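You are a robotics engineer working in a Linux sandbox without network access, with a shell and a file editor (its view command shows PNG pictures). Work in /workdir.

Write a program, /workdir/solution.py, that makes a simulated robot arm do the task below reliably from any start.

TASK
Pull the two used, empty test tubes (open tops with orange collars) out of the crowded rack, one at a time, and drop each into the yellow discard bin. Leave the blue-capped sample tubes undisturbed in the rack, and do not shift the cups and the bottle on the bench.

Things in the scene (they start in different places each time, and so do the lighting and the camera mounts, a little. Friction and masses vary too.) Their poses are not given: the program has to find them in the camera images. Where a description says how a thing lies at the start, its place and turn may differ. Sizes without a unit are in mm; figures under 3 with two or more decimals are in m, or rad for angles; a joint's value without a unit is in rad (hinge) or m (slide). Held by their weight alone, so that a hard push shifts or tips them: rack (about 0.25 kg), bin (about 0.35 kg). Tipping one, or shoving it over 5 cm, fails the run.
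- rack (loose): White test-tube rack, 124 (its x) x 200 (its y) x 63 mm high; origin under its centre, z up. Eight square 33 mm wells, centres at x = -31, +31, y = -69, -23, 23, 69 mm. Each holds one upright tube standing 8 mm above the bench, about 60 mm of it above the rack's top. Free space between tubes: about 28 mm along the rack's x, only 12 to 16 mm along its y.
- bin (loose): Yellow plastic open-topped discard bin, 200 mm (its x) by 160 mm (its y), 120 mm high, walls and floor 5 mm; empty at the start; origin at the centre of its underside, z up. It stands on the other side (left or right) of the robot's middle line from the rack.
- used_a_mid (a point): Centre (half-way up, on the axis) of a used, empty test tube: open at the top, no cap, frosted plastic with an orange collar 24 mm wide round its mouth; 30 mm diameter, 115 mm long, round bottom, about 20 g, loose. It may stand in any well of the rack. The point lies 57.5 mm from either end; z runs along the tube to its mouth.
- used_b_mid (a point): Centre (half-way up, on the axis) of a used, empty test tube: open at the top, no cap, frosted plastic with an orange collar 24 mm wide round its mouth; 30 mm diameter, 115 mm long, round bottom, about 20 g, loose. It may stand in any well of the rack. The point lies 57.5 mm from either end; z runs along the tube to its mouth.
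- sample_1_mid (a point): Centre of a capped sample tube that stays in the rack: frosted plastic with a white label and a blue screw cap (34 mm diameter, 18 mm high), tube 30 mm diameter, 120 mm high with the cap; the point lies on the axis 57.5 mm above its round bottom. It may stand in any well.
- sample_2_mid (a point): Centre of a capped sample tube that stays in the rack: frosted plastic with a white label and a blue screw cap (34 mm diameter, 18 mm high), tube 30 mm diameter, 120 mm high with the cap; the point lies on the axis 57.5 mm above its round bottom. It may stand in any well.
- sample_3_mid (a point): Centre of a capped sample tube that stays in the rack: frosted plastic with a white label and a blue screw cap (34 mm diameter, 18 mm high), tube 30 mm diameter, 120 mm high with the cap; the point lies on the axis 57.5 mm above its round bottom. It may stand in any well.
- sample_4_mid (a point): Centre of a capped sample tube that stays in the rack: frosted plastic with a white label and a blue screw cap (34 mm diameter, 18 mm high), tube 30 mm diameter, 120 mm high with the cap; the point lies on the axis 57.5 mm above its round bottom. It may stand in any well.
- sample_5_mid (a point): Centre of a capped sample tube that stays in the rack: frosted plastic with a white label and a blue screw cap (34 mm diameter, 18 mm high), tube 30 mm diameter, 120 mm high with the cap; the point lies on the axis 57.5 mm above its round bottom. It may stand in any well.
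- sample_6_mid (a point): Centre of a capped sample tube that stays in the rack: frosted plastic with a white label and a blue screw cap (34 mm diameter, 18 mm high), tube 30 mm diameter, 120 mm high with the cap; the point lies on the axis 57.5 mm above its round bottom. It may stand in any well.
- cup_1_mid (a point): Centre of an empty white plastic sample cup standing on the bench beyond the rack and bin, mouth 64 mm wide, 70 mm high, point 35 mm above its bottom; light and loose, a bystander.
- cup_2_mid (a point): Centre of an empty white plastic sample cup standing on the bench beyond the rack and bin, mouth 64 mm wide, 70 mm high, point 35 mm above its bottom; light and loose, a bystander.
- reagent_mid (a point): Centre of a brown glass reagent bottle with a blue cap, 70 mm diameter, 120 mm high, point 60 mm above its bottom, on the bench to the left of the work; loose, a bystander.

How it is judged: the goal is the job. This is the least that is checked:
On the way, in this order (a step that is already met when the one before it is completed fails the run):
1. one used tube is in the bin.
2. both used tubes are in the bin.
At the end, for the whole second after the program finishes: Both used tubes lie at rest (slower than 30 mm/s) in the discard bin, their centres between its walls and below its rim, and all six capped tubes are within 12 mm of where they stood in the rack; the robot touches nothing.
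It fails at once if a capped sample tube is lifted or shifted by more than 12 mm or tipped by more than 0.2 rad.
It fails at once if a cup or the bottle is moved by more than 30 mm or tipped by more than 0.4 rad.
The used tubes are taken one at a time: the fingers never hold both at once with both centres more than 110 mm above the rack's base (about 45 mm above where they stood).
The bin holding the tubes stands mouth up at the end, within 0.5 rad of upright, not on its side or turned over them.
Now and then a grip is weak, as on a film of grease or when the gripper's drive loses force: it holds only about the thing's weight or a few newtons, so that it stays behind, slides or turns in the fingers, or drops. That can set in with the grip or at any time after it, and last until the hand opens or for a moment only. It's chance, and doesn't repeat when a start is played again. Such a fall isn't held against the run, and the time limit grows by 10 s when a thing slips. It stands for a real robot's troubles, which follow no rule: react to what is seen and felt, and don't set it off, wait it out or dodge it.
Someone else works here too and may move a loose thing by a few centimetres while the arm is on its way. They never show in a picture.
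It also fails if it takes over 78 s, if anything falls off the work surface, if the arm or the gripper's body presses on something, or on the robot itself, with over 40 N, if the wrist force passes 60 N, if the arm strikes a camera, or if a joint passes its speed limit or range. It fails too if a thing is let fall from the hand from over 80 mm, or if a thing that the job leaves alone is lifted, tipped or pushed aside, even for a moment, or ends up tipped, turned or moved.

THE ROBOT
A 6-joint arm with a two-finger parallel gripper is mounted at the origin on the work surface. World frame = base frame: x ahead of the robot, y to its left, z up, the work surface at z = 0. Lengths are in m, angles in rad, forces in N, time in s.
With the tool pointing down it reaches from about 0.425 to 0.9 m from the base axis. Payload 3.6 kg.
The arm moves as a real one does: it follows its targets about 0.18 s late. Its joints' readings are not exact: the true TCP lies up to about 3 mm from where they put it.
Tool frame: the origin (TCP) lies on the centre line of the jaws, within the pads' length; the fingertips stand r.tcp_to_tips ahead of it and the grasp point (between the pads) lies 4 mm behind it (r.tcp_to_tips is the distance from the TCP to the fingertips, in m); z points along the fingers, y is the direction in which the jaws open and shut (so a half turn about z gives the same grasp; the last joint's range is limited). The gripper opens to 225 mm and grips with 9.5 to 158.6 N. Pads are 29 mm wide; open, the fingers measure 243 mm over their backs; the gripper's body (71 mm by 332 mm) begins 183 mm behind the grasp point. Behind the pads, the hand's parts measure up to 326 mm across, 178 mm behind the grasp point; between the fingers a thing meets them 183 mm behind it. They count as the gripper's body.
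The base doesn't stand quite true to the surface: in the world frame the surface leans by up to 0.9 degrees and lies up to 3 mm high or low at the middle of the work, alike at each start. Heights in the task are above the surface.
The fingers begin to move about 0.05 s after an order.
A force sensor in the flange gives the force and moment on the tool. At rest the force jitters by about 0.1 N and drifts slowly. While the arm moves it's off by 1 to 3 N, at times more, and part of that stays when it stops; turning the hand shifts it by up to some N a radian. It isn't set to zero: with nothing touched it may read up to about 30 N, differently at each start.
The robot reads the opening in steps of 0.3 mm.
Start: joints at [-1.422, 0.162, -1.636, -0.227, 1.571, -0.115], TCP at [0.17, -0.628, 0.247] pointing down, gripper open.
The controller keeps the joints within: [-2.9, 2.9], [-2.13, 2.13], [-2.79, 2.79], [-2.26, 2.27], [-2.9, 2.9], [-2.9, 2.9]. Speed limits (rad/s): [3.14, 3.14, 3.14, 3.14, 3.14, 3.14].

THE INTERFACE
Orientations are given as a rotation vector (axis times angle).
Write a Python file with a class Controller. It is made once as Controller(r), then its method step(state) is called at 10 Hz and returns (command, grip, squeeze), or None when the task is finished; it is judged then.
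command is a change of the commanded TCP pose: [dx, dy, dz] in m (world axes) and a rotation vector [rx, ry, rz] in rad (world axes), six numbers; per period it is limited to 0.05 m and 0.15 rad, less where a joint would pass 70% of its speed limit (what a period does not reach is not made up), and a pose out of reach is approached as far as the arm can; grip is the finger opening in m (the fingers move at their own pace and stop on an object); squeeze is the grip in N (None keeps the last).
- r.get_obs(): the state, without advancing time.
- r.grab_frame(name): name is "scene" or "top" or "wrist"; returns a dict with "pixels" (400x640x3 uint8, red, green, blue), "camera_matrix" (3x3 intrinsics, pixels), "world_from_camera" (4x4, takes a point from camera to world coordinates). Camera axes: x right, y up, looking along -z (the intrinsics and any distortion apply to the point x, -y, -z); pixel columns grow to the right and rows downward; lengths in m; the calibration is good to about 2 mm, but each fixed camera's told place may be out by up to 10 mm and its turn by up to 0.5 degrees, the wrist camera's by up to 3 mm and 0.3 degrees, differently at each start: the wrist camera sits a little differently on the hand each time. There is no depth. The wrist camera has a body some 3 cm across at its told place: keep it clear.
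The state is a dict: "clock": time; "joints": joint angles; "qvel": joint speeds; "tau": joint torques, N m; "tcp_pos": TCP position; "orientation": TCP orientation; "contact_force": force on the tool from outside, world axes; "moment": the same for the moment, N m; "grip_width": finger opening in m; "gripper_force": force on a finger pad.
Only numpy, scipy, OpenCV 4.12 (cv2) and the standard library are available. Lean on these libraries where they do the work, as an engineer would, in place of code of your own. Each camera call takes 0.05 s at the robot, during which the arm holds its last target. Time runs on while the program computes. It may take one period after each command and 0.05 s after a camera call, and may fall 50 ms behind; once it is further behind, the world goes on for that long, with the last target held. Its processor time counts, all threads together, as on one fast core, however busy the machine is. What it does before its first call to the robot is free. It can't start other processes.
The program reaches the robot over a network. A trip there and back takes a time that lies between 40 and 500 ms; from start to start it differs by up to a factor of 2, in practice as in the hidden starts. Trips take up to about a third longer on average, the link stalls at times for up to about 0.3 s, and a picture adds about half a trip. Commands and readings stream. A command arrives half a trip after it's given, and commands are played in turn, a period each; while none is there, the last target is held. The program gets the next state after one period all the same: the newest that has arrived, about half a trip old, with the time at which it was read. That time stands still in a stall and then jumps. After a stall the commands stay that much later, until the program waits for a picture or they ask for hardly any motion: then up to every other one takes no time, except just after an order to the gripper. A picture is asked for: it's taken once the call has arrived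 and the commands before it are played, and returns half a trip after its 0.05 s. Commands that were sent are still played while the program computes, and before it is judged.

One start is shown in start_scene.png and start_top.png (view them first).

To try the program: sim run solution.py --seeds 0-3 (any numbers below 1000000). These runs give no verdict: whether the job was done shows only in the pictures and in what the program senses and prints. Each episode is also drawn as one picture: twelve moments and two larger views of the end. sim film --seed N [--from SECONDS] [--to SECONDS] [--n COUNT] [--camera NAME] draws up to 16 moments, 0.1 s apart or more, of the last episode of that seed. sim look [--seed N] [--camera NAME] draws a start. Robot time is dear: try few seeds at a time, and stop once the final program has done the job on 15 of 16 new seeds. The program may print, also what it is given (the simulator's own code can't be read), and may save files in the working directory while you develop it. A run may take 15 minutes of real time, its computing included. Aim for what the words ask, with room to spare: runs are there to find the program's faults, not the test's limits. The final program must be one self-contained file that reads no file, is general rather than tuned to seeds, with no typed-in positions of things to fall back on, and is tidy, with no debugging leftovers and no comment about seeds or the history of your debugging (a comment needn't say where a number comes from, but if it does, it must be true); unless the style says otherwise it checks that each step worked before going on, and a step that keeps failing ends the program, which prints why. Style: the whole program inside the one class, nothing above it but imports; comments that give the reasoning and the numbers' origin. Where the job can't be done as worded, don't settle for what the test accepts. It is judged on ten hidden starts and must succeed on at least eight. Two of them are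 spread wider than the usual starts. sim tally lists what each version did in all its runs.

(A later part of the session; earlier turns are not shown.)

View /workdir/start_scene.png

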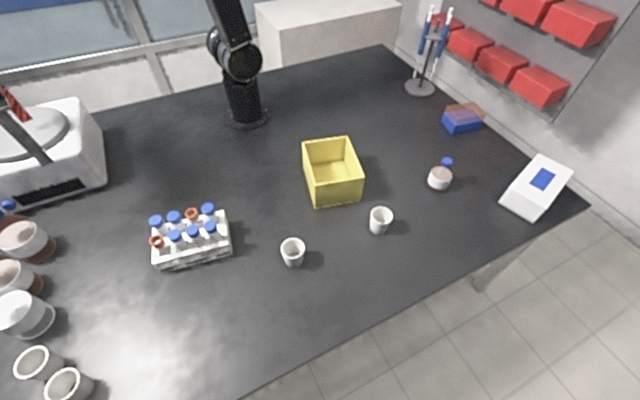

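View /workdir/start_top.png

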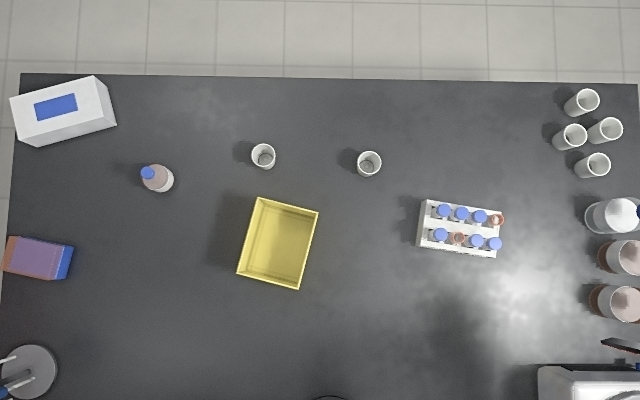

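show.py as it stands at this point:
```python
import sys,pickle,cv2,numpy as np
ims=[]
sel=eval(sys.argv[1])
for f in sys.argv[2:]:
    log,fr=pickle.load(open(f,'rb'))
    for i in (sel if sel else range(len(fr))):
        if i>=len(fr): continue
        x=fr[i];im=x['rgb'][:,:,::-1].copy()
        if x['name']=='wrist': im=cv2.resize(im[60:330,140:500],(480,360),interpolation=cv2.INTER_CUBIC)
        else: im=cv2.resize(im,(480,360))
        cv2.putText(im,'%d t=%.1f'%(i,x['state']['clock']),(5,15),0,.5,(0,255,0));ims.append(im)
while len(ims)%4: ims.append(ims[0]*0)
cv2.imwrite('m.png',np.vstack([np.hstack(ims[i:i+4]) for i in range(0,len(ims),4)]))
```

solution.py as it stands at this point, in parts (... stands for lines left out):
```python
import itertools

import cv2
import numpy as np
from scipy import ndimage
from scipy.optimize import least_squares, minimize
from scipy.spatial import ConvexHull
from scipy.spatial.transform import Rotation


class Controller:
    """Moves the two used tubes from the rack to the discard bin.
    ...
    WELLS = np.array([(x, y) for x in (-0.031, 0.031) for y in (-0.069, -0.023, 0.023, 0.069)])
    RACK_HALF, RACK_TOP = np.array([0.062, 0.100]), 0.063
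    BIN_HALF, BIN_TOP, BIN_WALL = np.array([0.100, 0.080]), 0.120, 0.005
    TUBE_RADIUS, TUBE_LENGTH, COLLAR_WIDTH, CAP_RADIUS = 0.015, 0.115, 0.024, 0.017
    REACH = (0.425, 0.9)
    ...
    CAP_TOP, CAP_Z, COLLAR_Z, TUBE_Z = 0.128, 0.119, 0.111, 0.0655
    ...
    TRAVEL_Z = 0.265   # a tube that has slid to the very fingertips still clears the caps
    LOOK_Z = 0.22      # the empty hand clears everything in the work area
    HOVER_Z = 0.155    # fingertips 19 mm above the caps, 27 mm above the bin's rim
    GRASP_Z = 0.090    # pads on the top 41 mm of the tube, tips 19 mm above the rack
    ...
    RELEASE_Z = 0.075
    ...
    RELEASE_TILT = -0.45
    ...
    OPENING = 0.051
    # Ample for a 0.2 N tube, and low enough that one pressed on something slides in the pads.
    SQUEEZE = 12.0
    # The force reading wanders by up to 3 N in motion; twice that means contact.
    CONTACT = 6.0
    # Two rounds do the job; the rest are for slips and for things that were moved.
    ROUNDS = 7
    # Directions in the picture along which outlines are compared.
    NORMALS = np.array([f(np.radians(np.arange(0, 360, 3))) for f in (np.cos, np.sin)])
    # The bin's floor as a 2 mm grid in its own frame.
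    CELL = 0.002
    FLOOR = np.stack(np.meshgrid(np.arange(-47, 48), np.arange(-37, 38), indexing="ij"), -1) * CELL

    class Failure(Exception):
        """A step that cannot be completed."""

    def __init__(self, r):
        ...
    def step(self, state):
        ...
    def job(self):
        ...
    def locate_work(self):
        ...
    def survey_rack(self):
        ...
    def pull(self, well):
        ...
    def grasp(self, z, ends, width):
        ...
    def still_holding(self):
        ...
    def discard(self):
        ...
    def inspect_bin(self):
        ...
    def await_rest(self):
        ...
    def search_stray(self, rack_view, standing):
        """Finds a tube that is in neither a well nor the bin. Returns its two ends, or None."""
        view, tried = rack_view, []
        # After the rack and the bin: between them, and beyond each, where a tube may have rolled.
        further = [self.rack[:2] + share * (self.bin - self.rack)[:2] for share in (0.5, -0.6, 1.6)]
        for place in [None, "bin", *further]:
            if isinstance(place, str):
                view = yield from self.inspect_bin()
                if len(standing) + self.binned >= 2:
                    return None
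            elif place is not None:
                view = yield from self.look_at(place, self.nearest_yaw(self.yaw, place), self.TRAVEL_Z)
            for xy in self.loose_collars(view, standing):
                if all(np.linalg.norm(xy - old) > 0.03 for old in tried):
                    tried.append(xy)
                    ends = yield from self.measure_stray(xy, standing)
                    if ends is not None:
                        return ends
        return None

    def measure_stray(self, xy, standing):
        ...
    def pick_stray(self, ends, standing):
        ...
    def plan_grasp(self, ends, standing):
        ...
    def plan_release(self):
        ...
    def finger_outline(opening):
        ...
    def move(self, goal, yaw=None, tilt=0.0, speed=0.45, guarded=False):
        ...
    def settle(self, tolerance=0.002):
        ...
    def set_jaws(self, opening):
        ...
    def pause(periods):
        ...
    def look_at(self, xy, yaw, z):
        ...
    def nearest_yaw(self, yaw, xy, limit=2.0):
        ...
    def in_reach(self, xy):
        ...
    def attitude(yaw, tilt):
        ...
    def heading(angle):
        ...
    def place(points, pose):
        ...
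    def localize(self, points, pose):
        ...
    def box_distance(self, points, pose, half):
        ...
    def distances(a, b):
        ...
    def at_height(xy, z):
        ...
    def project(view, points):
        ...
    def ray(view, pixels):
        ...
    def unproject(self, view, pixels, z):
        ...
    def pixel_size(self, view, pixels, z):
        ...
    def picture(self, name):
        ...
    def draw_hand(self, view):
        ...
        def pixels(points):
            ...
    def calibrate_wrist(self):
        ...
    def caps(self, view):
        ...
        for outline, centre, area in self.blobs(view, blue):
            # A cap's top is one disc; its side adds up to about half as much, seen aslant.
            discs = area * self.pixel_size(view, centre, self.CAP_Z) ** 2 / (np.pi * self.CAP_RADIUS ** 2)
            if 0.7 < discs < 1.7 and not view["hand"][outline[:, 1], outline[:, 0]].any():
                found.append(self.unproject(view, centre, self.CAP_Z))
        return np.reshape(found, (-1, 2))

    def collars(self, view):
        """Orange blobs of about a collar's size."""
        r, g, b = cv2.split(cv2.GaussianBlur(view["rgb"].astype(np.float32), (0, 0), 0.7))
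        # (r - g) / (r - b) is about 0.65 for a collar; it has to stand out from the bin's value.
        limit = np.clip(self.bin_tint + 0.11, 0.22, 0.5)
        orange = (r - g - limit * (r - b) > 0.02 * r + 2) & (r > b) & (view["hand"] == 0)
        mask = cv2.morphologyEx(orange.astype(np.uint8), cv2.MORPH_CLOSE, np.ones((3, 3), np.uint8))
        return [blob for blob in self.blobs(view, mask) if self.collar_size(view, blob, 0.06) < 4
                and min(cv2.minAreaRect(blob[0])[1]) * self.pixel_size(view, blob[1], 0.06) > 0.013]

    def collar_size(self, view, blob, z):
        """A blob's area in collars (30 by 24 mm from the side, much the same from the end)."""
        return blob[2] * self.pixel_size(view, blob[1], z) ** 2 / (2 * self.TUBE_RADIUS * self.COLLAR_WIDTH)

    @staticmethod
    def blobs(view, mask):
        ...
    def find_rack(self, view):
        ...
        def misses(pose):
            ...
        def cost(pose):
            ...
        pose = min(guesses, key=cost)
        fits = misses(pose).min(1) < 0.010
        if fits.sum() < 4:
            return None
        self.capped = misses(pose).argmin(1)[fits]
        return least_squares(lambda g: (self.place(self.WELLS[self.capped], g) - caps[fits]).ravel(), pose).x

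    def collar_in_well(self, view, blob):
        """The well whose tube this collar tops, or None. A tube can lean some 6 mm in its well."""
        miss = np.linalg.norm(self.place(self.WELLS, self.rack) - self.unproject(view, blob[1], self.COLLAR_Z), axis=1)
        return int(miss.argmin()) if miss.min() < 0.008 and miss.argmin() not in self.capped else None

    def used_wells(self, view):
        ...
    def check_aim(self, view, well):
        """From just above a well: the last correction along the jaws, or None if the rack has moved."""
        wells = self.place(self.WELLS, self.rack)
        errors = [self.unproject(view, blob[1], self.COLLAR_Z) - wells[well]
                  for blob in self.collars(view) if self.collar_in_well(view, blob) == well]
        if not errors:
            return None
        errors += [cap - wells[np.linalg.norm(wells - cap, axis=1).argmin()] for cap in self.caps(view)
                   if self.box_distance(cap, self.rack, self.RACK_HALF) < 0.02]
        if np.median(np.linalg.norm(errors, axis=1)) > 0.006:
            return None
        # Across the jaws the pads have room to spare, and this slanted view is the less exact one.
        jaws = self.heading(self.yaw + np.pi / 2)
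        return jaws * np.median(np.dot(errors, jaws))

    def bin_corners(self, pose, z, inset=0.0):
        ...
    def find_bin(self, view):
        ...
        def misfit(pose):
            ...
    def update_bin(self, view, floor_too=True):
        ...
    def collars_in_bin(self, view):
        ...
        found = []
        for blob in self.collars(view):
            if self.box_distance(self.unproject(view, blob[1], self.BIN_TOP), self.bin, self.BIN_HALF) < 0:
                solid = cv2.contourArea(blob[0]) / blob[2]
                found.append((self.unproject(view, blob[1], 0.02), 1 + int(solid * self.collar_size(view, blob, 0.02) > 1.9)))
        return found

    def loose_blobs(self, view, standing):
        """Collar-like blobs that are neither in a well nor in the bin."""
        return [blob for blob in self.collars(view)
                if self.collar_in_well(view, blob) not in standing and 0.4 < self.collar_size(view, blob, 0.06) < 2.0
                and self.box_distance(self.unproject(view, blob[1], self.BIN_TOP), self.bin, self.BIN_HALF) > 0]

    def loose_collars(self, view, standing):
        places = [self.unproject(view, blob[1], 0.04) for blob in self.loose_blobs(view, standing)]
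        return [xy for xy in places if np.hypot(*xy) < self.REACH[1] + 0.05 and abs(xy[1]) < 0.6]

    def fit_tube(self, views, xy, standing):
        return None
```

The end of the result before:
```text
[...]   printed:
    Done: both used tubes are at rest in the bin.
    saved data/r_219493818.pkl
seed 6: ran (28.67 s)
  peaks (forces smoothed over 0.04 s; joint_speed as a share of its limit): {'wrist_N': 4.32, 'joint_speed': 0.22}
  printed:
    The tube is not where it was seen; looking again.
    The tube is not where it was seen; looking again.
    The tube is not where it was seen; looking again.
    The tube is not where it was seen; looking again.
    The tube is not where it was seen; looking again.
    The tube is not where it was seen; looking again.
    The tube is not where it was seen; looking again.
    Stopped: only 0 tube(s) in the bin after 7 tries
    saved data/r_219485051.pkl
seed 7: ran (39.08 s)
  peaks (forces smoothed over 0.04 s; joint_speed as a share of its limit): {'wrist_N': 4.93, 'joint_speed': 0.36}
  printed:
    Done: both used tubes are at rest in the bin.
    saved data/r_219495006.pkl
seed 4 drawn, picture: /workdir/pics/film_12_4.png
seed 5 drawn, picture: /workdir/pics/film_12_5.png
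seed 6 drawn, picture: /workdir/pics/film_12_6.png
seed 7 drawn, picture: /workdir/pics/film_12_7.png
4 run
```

```bash
cd /workdir; python3 show.py '[2,3,4,5,6,7,8,9,10,11,12,13]' data/r_219495006.pkl; cp m.png m1.png; python3 show.py '[0,2,3,4]' data/r_219485051.pkl; python3 -c "
import cv2,numpy as np;cv2.imwrite('m.png',np.vstack([cv2.imread('m1.png'),cv2.imread('m.png')]))"
```

View /workdir/m.png

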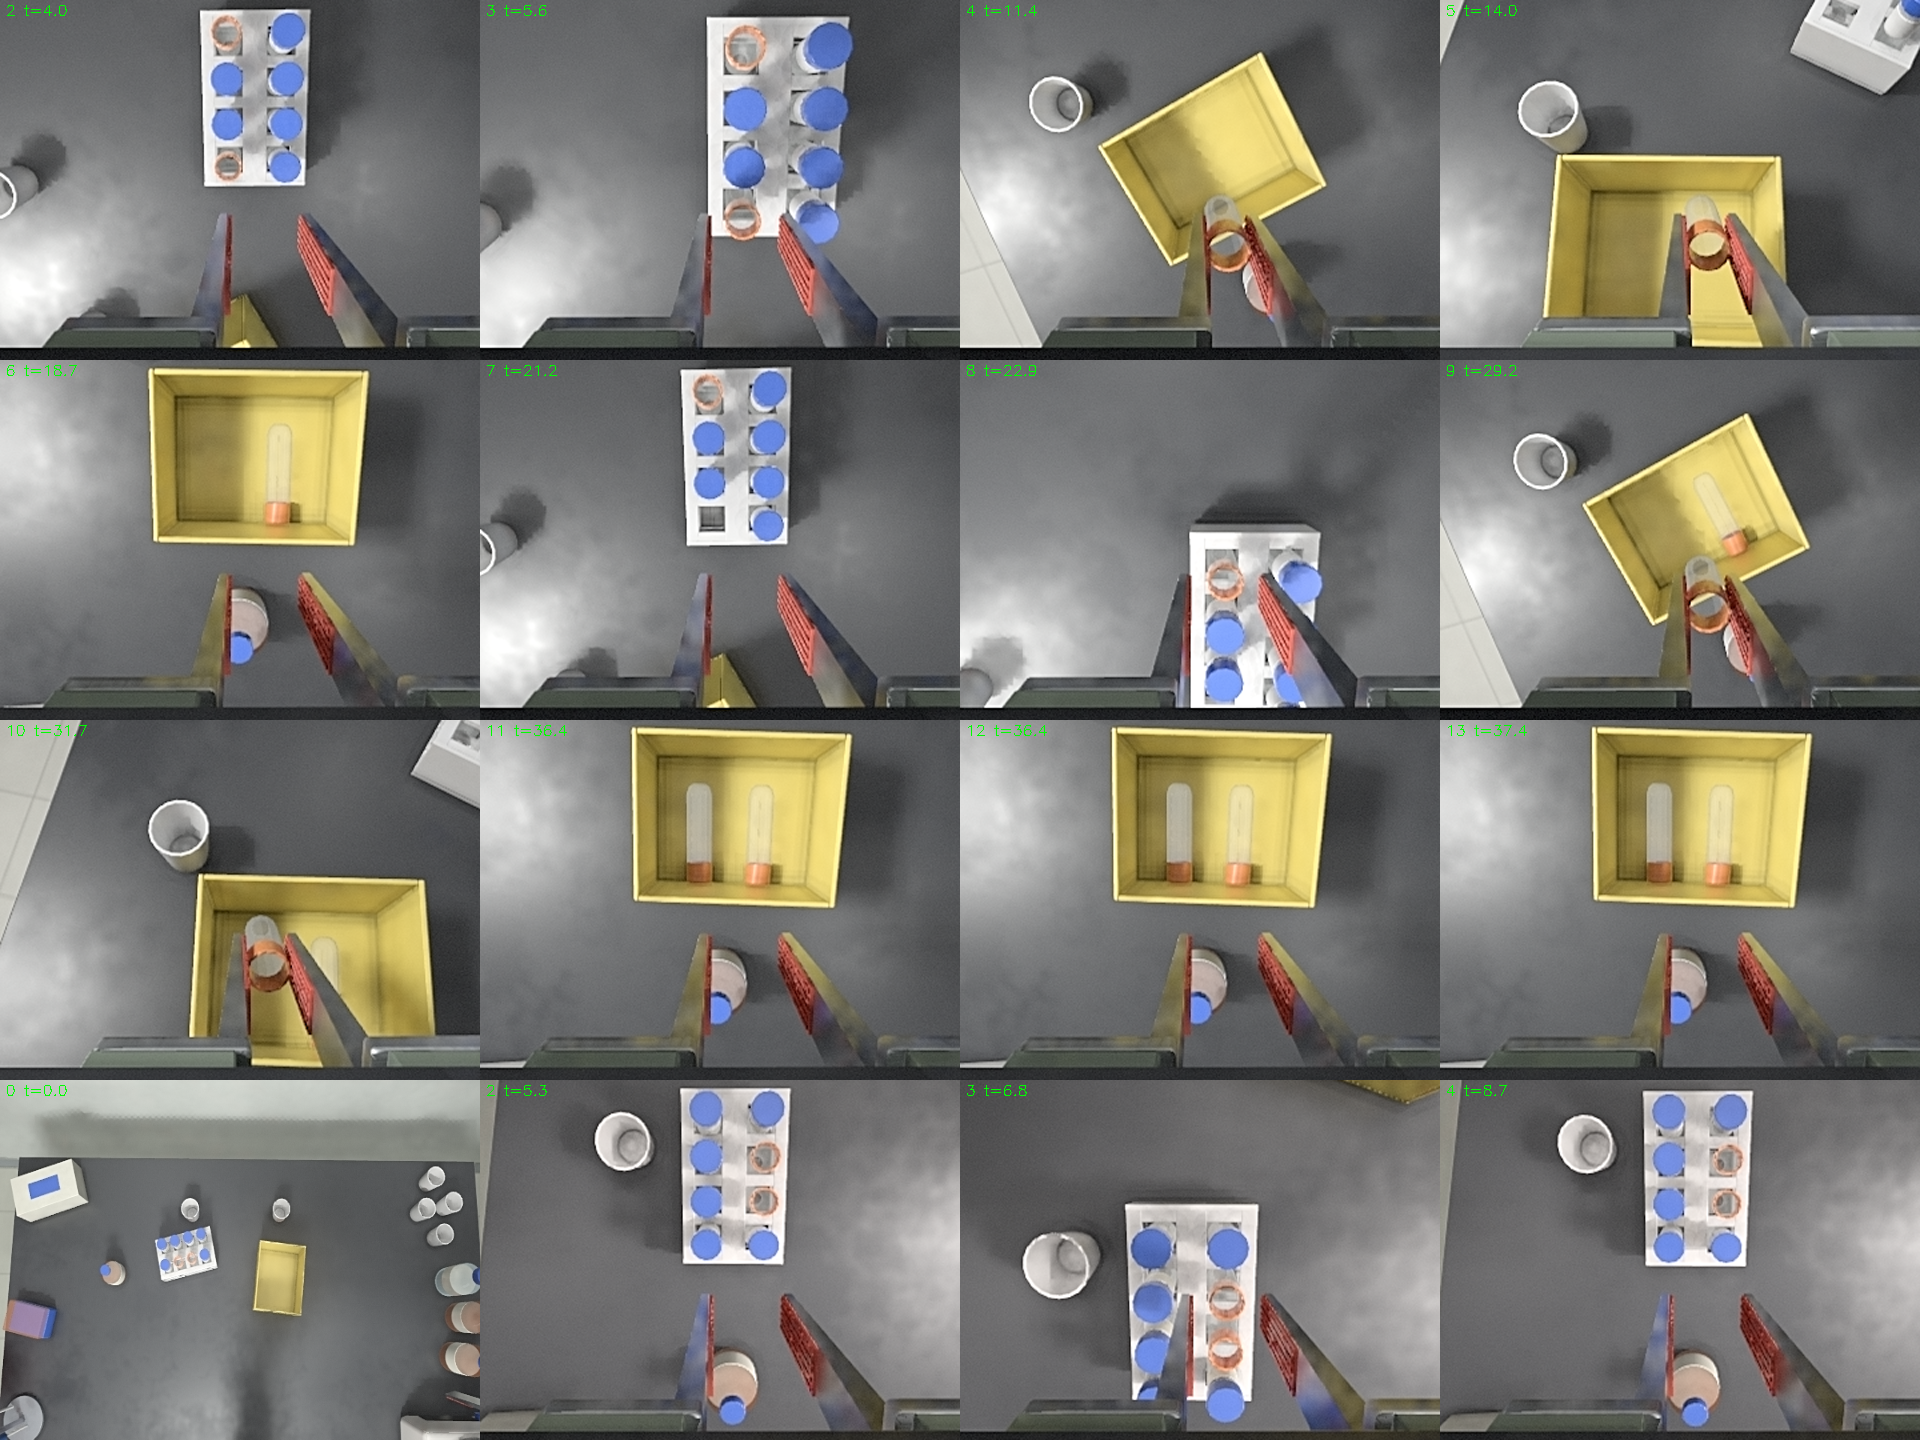

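```bash
cd /workdir; python3 - <<'E'
s=open('solution.py').read()
def rep(a,b):
    global s
    assert s.count(a)==1,a
    s=s.replace(a,b)
def between(a,b,new):
    global s
    i=s.index(a);j=s.index(b,i) if b else len(s)
    s=s[:i]+new+s[j:]
between('    def collars(self','    def collar_size','''    def orangeness(self, view):
        """Positive on collars: their (r - g) / (r - b) is about 0.65, well above the bin's."""
        r, g, b = cv2.split(cv2.GaussianBlur(view["rgb"].astype(np.float32), (0, 0), 0.7))
        limit = np.clip(self.bin_tint + 0.11, 0.22, 0.5)
        return np.maximum(r - g - limit * (r - b) - 0.02 * r - 2, 0) * (r > b) * (view["hand"] == 0)

    def collars(self, view):
        """Orange blobs of about a collar's size, cut where they fade to a third of their peak."""
        orange = self.orangeness(view)
        mask = (orange > ndimage.maximum_filter(orange, 9) / 3).astype(np.uint8)
        mask = cv2.morphologyEx(mask, cv2.MORPH_CLOSE, np.ones((3, 3), np.uint8))
        return [blob for blob in self.blobs(view, mask) if self.collar_size(view, blob, 0.06) < 4
                and min(cv2.minAreaRect(blob[0])[1]) * self.pixel_size(view, blob[1], 0.06) > 0.013]

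''')
between('    def collar_in_well','        errors += [cap','''    def ring_in_well(self, view, well):
        """Offset from the well's centre of an orange ring with an open middle, or None.

        The search covers 7 mm, which is about as far as a tube can lean in its well.
        """
        offsets = np.mgrid[-7:8, -7:8].reshape(2, -1).T * 0.001
        ring = self.heading(np.radians(np.arange(0, 360, 15))).T * (self.TUBE_RADIUS - 0.001)
        points = self.place(self.WELLS[well], self.rack) + offsets[:, None] + np.r_[ring, [[0, 0]]]
        values = self.sample(self.orangeness(view), self.project(view, self.at_height(points, self.COLLAR_Z)))
        best = np.sqrt(values[:, :-1]).sum(1).argmax()
        rim, middle = values[best, :-1], values[best, -1]
        return offsets[best] if np.mean(rim > 0) > 0.7 and middle < rim.mean() / 2 else None

    def used_wells(self, view):
        """Wells that hold a used tube, the nearest to the bin first."""
        wells = [w for w in range(8) if w not in self.capped and self.ring_in_well(view, w) is not None]
        return sorted(wells, key=lambda w: np.linalg.norm(self.place(self.WELLS[w], self.rack) - self.bin[:2]))

    def check_aim(self, view, well):
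        """From just above a well: the last correction along the jaws, or None if the rack has moved."""
        wells = self.place(self.WELLS, self.rack)
        errors = [self.ring_in_well(view, well)]
        if errors[0] is None:
            return None
''')
between('    def loose_blobs',None,'''    def loose_collars(self, view, standing):
        """Collar-like blobs that are neither in a well nor in the bin."""
        wells = self.place(self.WELLS[standing], self.rack)
        return [blob for blob in self.collars(view) if 0.4 < self.collar_size(view, blob, 0.06) < 2.0
                and (np.linalg.norm(wells - self.unproject(view, blob[1], self.COLLAR_Z), axis=1) > 0.015).all()
                and self.box_distance(self.unproject(view, blob[1], self.BIN_TOP), self.bin, self.BIN_HALF) > 0]

    def triangulate(self, views, blobs):
        """The point nearest both lines of sight, and by how much they miss each other."""
        a, b = (self.ray(view, blob[1]) for view, blob in zip(views, blobs))
        s, t = np.linalg.lstsq(np.c_[a, -b], views[1]["eye"] - views[0]["eye"], rcond=None)[0]
        p, q = views[0]["eye"] + s * a, views[1]["eye"] + t * b
        return (p + q) / 2, np.linalg.norm(p - q)

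    def fit_tube(self, views, xy, standing):
        """The two ends (mouth first) of the tube whose collar is near xy, or None.

        Stereo places the collar; the axis is the one that best explains both the collar's
        shape and the edges of the frosted body, in both views.
        """
        pairs = [(*self.triangulate(views, blobs), blobs)
                 for blobs in itertools.product(*(self.loose_collars(view, standing) for view in views))]
        pairs = [p for p in pairs if p[1] < 0.006 and -0.005 < p[0][2] < 0.19 and np.linalg.norm(p[0][:2] - xy) < 0.1]
        if not pairs:
            return None
        collar, _, blobs = min(pairs, key=lambda pair: pair[1])
        smooth = [cv2.GaussianBlur(view["rgb"].astype(np.float32), (0, 0), 0.6) for view in views]

        def axes(angles):
            azimuth, elevation = np.reshape(angles, (-1, 2)).T
            return np.c_[(self.heading(azimuth) * np.cos(elevation)).T, np.sin(elevation)]

        def cost(angles):
            axis = axes(angles)
            # The round end cannot be in the bench.
            sunk = np.maximum(0.005 - (collar[2] - 0.088 * axis[:, 2]), 0)
            return 100 * sunk + sum(250 * self.collar_misfit(view, blob, collar, axis)
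                                    - self.body_edges(view, image, collar, axis)
                                    for view, image, blob in zip(views, smooth, blobs))

        grid = np.radians(np.mgrid[0:360:5, -88:89:8].reshape(2, -1).T)
        start = grid[cost(grid).argmin()]
        best = minimize(lambda a: cost(a)[0], start, method="Nelder-Mead",
                        options={"initial_simplex": start + [[0, 0], [0.05, 0], [0, 0.08]], "maxfev": 40})
        print("fit", collar, np.degrees(best.x), best.fun, [self.body_edges(v, i, collar, axes(best.x)) for v, i in zip(views, smooth)])
        if best.fun > 0.2:
            return None
        return collar + np.outer(self.COLLAR_WIDTH / 2 - np.array([0, self.TUBE_LENGTH]), axes(best.x)[0])

    def collar_misfit(self, view, blob, collar, axis):
        """For each trial axis, how far (m, rms) a collar's outline would differ from the blob's."""
        sight = (collar - view["eye"]) / np.linalg.norm(collar - view["eye"])
        seen = view["eye"] + self.ray(view, blob[0]) * ((collar - view["eye"]) @ view["R"][:, 2])
        across = self.heading(np.radians(np.arange(0, 180, 10))).T @ null_space(sight[None]).T
        cosine = np.clip(abs(axis @ across.T), 0, 1)
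        widths = self.COLLAR_WIDTH * cosine + 2 * self.TUBE_RADIUS * np.sqrt(1 - cosine ** 2)
        return np.std(widths - np.ptp(seen @ across.T, axis=0), axis=1)

    def body_edges(self, view, image, collar, axis):
        """For each trial axis, the share of the body's outline that falls on a step in colour."""
        sight = (collar - view["eye"]) / np.linalg.norm(collar - view["eye"])
        side = np.cross(axis, sight)
        side /= np.linalg.norm(side, axis=1, keepdims=True) + 1e-9
        tail = np.cross(side, sight)
        # Ten points down each side, then seven round the bottom, whose centre is 88 mm from the collar's.
        back = np.r_[np.tile(np.linspace(0.018, 0.088, 10), 2), np.full(7, 0.088)]
        bearing = np.radians(np.r_[np.zeros(10), np.full(10, 180), np.linspace(30, 150, 7)])
        normals = np.cos(bearing)[:, None] * side[:, None] + np.sin(bearing)[:, None] * tail[:, None]
        spine = collar - back[:, None] * axis[:, None]
        inner, outer = (self.project(view, spine + radius * normals) for radius in (0.0125, 0.0175))
        step = np.linalg.norm([self.sample(image[..., c], inner) - self.sample(image[..., c], outer)
                               for c in range(3)], axis=0)
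        return np.tanh(step / 40).mean(1)

    @staticmethod
    def sample(image, pixels):
        return ndimage.map_coordinates(image, [pixels[..., 1], pixels[..., 0]], order=1)
''')
rep('''            for xy in self.loose_collars(view, standing):
                if all(np.linalg.norm(xy - old) > 0.03 for old in tried):
''','''            for blob in self.loose_collars(view, standing):
                xy = self.unproject(view, blob[1], 0.04)
                if np.hypot(*xy) < 0.95 and abs(xy[1]) < 0.6 and all(np.linalg.norm(xy - old) > 0.03 for old in tried):
''')
rep('from scipy.optimize','from scipy.linalg import null_space\nfrom scipy.optimize')
between('    # Directions in the picture','    # The bin\'s floor','')
open('solution.py','w').write(s)
E
python3 an5.py | sed 's/np.float64//g;s/array//g' | cut -c1-200 | grep -E '^(2|3|11|7|15) '
cat > droptail.py <<'E'

Logged = Controller
class Controller(Logged):
    """Development only: lets the first tube go at a chosen share of the way to the bin."""
    def __init__(s, r):
        super().__init__(r); s.n=None
        s.rng=np.random.default_rng(int(abs(s.state['contact_force'][0]))+SALT)
        s.at=s.rng.uniform(*RANGE); s.start=None
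    def step(s, st):
        out=super().step(st)
        if out is None: return None
        if s.n is None and s.held is not None and s.pos[2]>.26:
            if s.start is None: s.start=s.pos.copy()
            if np.linalg.norm((s.pos-s.start)[:2])>s.at: s.n=0; print('forced drop',s.at,st['clock'])
        if s.n is not None and s.n<3:
            s.n+=1; return out[0],.036,out[2]
        return out
E
(cat solution.py devtail.py; echo 'SALT=0;RANGE=(0.0,0.12)'; cat droptail.py) > devdrop.py; sim run devdrop.py --seeds 6-9
```

```text
2 0.14 0.021 (([ 0.6502,  0.0815, -0.7226]), ([4, 1, 5, 2, 3, 7]), [0, 6]) [1.73, 1.89]
3 0.14 0.035 [([ 0.0006, -0.0006]), None, None, None, None, None, ([ 0.0006, -0.0005]), None] [1.99, 2.11]
7 0.18 0.019 (([ 0.664 , -0.1687,  0.1525]), np.int64(195), [(([ 0.6688, -0.175 ]), 1)]) [1.57]
11 0.18 0.029 [None, None, None, None, None, None, ([ 0.0005, -0.0004]), None] [1.97, 0.68]
15 0.18 0.018 (([ 0.6639, -0.1686,  0.1511]), np.int64(1566), [(([ 0.6219, -0.1664]), 1), (([ 0.7271, -0.1646]), 1)]) [0.91, 0.99]
2 0.08 0.015 (([ 0.6187, -0.2484,  0.4305]), ([7, 3, 6, 2, 1, 4]), [5, 0]) [1.82, 1.91, 1.32]
3 0.08 0.018 [([-0.0018, -0.0008]), None, None, None, None, ([-0.0012, -0.0005]), None, None] [1.5, 1.95, 0.4]
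7 0.14 0.017 (([ 0.4254,  0.2343, -0.0381]), np.int64(0), []) [0.77]
11 0.14 0.027 [None, None, None, None, None, ([-0.0018, -0.0008]), None, None] [1.95]
15 0.14 0.020 (([ 0.4255,  0.2345, -0.04  ]), np.int64(1444), [(([0.4148, 0.2698]), 1), (([0.3907, 0.1773]), 1)]) [0.83, 0.96, 1.07]
2 0.24 0.017 (([0.515 , 0.1439, 2.9237]), ([7, 6, 2, 1, 5, 4]), [3, 0]) [1.61, 1.61]
3 0.24 0.019 [([ 0.0013, -0.0003]), None, None, None, None, None, None, None] [1.8, 1.61]
7 0.27 0.018 (([ 0.6612, -0.1422, -0.2578]), np.int64(189), [(([ 0.661, -0.138]), 1)]) [0.7]
11 0.27 0.019 [None, None, None, ([-0.0019,  0.0004]), None, None, None, None] [1.86]
15 0.27 0.016 (([ 0.6614, -0.1426, -0.2577]), np.int64(1506), [(([ 0.5873, -0.1641]), 1), (([ 0.7398, -0.104 ]), 1)]) [0.93, 0.94]
2 0.29 0.016 (([ 0.6217, -0.1597, -2.6681]), ([4, 0, 1, 2, 6, 7]), [5, 3]) [1.7, 1.64]
3 0.29 0.022 [None, None, None, ([-0.0006, -0.0003]), None, ([-0.0006, -0.0003]), None, None] [1.93, 1.75]
7 0.32 0.017 (([ 0.4228,  0.0605, -0.1949]), np.int64(186), [(([0.4153, 0.0593]), 1)]) [0.8, 1.36]
11 0.32 0.018 [None, None, None, ([-0.0027, -0.0014]), None, None, None, None] [1.71]
15 0.32 0.016 (([ 0.4228,  0.0606, -0.195 ]), np.int64(1456), [(([0.4581, 0.1108]), 1), (([0.3314, 0.0191]), 1)]) [0.83, 0.84, 0.99]
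seed 6: ran (53.25 s)
  peaks (forces smoothed over 0.04 s; joint_speed as a share of its limit): {'wrist_N': 5.11, 'joint_speed': 0.41}
  printed:
    forced drop 0.06457972217663319 10.4833
    The tube slipped out of the fingers.
    fit [0.5157 0.0327 0.0206] [235.2358  -3.1712] -1.3087474323924435 [array([0.9383], dtype=float32), array([0.998], dtype=float32)]
    Done: both used tubes are at rest in the bin.
    saved data/r_219591583.pkl
seed 7: ran (50.43 s)
  peaks (forces smoothed over 0.04 s; joint_speed as a share of its limit): {'wrist_N': 4.92, 'joint_speed': 0.36}
  printed:
    forced drop 0.010277900057234923 9.4667
    The tube slipped out of the fingers.
    Done: both used tubes are at rest in the bin.
    saved data/r_219589586.pkl
seed 8: ran (56.83 s)
  peaks (forces smoothed over 0.04 s; joint_speed as a share of its limit): {'wrist_N': 5.67, 'joint_speed': 0.36}; upsets: ['bin was moved 16 mm at 22.4 s']
  printed:
    forced drop 0.07643540247857451 10.025
    The tube slipped out of the fingers.
    fit [ 0.5334 -0.1792  0.0077] [326.9009  -0.3326] -0.02093005359312633 [array([0.8708], dtype=float32), array([0.8408], dtype=float32)]
    Done: both used tubes are at rest in the bin.
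    saved data/r_219598614.pkl
seed 9: ran (54.87 s)
  peaks (forces smoothed over 0.04 s; joint_speed as a share of its limit): {'wrist_N': 4.63, 'joint_speed': 0.4}; upsets: ['bin was moved 22 mm at 28.7 s']
  printed:
    forced drop 0.06457972217663319 8.4333
    The tube slipped out of the fingers.
    fit [ 0.5944 -0.0299  0.0187] [69.744   2.0854] -1.201700487838537 [array([0.9437], dtype=float32), array([0.981], dtype=float32)]
    The bin has been moved; aiming again.
    Done: both used tubes are at rest in the bin.
    saved data/r_219593486.pkl
seed 6 drawn, picture: /workdir/pics/film_16_6.png
seed 7 drawn, picture: /workdir/pics/film_16_7.png
seed 8 drawn, picture: /workdir/pics/film_16_8.png
seed 9 drawn, picture: /workdir/pics/film_16_9.png
4 run
```

```bash
cd /workdir; python3 show.py '[4,5,6,7,8,9,10,-1]' data/r_219591583.pkl data/r_219598614.pkl; sim film --seed 7 --from 9 --to 12 --n 12 --camera wrist
```

View /workdir/m.png

View /workdir/pics/film_16_9.png

```text
picture: /workdir/pics/part_0_7.png
```

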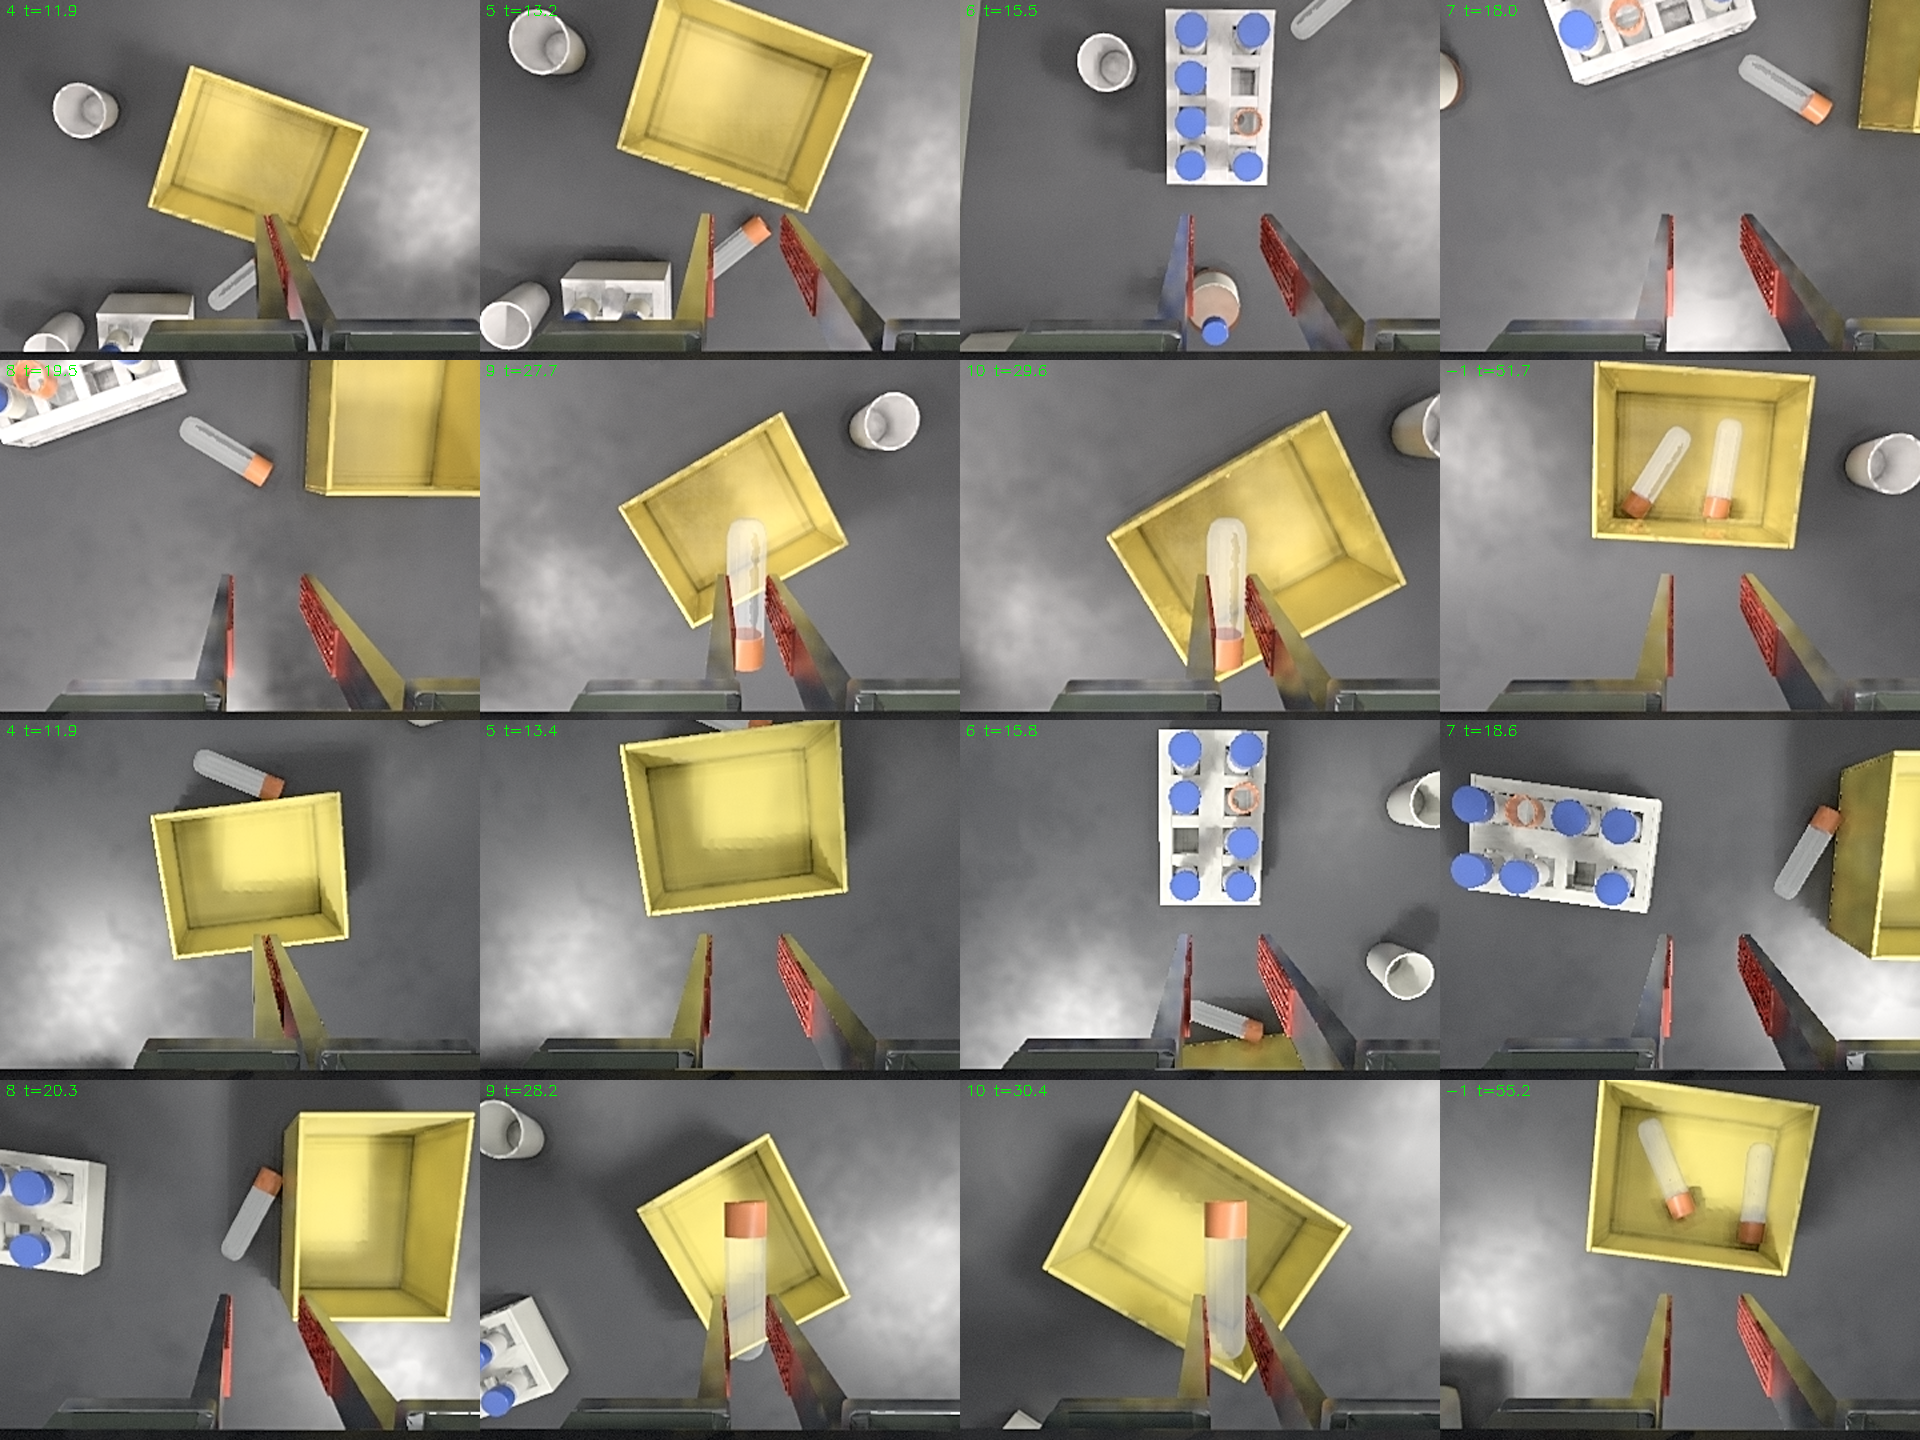

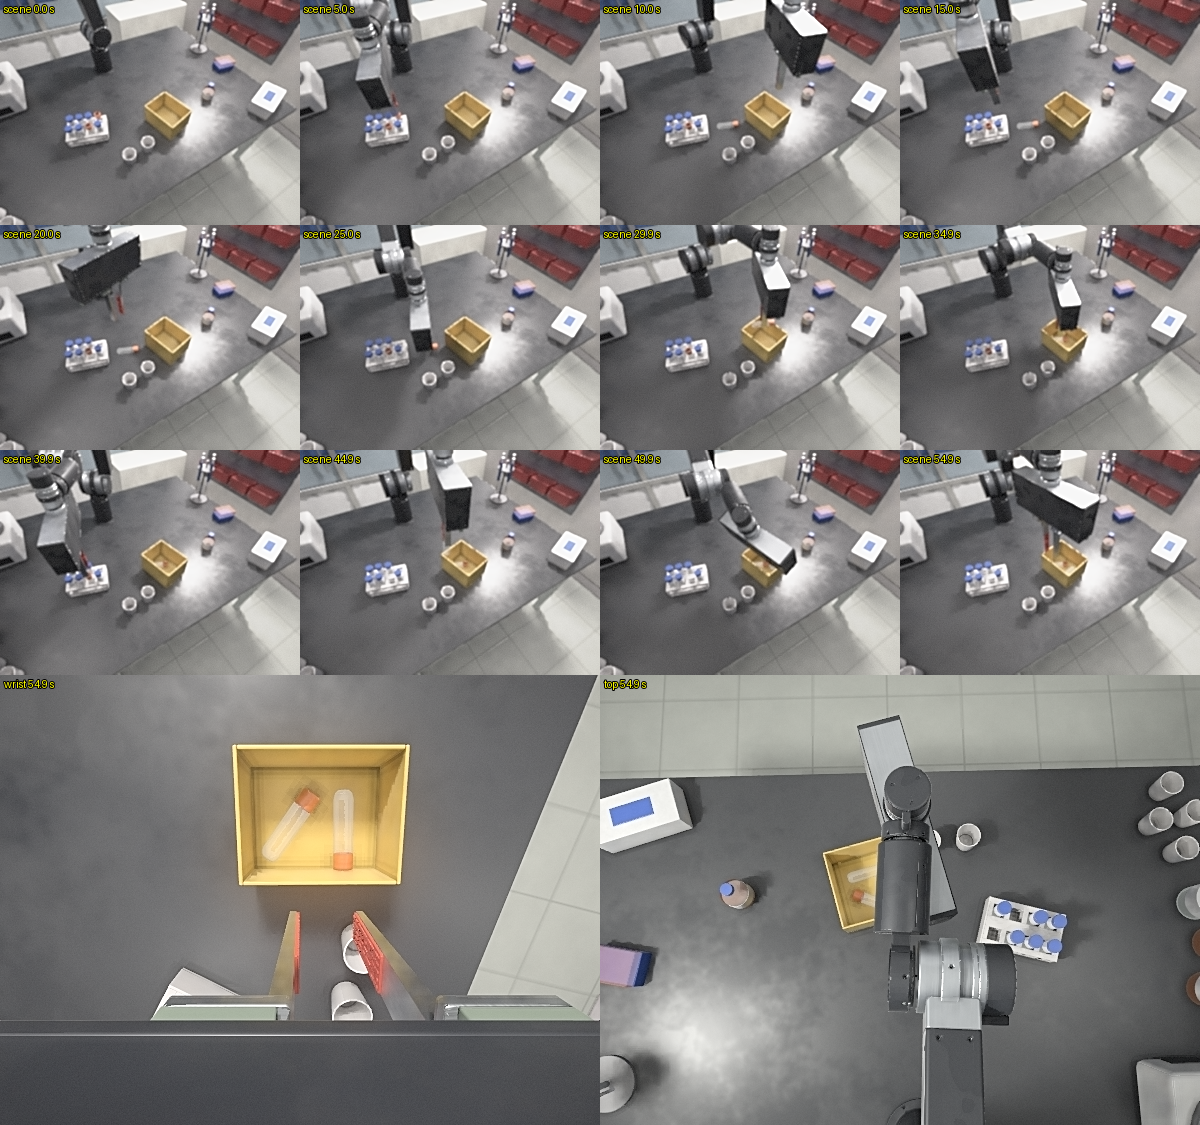

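```bash
cd /workdir; cat > lib.py <<'E'
import pickle,cv2,numpy as np,sys,time,glob
from solution import Controller as C
np.set_printoptions(precision=4,suppress=True,linewidth=200)
class R: tcp_to_tips=.008
def load(f):
    log,fr=pickle.load(open(f if '/' in f else 'data/r_%s.pkl'%f,'rb'))
    c=C.__new__(C);c.r=R;c.rack=c.bin=None;c.bin_tint=.3;c.taken=np.zeros(C.FLOOR.shape[:2],bool);c.capped=[];c.held=None
    if 'hand' in fr[0]: c.find_bin(fr[0])
    return c,fr,log
def at(c,x):
    c.pos=x['pos'];c.yaw=x['yaw'];c.state=x['state'];c.rack=x['rack'];c.bin=x['bin'];return x
E
cat > an6.py <<'E'
from lib import *
o=[]
for f,idx in (('219591583',(7,8,-1)),('219598614',(7,8,-1)),('219495006',(6,11,-1)),('219493818',(6,11,-1))):
    c,fr,log=load(f);row=[]
    for i in idx:
        x=at(c,fr[i]);c.find_bin(x) if i not in(7,8) else 0
        og=c.orangeness(x);bl=c.collars(x)
        print(f,i,[(b[1].round(),round(float(c.collar_size(x,b,.02)),2),round(float(og[cv2.fillPoly(np.zeros(og.shape,np.uint8),[b[0]],1)>0].max()))) for b in bl])
        b=max(bl,key=lambda b:og[int(b[1][1]),int(b[1][0])]);u,v=b[1].astype(int);im=x['rgb'].copy()
        g=cv2.cvtColor(np.clip(og*6,0,255).astype(np.uint8),cv2.COLOR_GRAY2RGB)
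        for b in bl: cv2.polylines(g,[b[0]],True,(0,255,0))
        row+=[cv2.resize(a[v-30:v+30,u-30:u+30],None,fx=5,fy=5,interpolation=cv2.INTER_NEAREST) for a in(im,g)]
    o.append(np.hstack(row))
cv2.imwrite('z.png',np.vstack(o)[:,:,::-1])
E
python3 an6.py
```

View /workdir/z.png

View /workdir/pics/part_0_7.png

```text
219591583 7 [(array([ 78., 222.]), 0.71, 0), (array([422., 141.]), 1.35, 35), (array([151., 121.]), 1.02, 9), (array([280.,  71.]), 1.99, 33)]
219591583 8 [(array([ 24., 203.]), 0.56, 1), (array([333., 143.]), 1.22, 35), (array([ 62., 122.]), 1.71, 15), (array([165.,  74.]), 2.4, 42)]
219591583 -1 [(array([347., 170.]), 0.93, 29), (array([287., 169.]), 0.93, 26)]
219598614 7 [(array([430., 134.]), 1.23, 35), (array([203., 128.]), 2.0, 32), (array([ 29., 135.]), 1.89, 17)]
219598614 8 [(array([344., 136.]), 1.39, 35), (array([ 93., 130.]), 2.48, 45)]
219598614 -1 [(array([373., 174.]), 0.95, 28), (array([320., 154.]), 1.0, 41)]
219495006 6 [(array([328., 259.]), 2.44, 6), (array([347., 176.]), 1.16, 33)]
219495006 11 [(array([328., 260.]), 2.31, 6), (array([348., 176.]), 1.0, 33), (array([304., 174.]), 0.88, 26)]
219495006 -1 [(array([328., 259.]), 2.27, 6), (array([348., 177.]), 1.19, 33), (array([304., 174.]), 0.91, 26)]
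219493818 6 [(array([347., 170.]), 0.91, 31)]
219493818 11 [(array([310., 173.]), 0.92, 30), (array([348., 171.]), 0.9, 31)]
219493818 -1 [(array([311., 172.]), 0.93, 30), (array([348., 171.]), 0.91, 31)]
```

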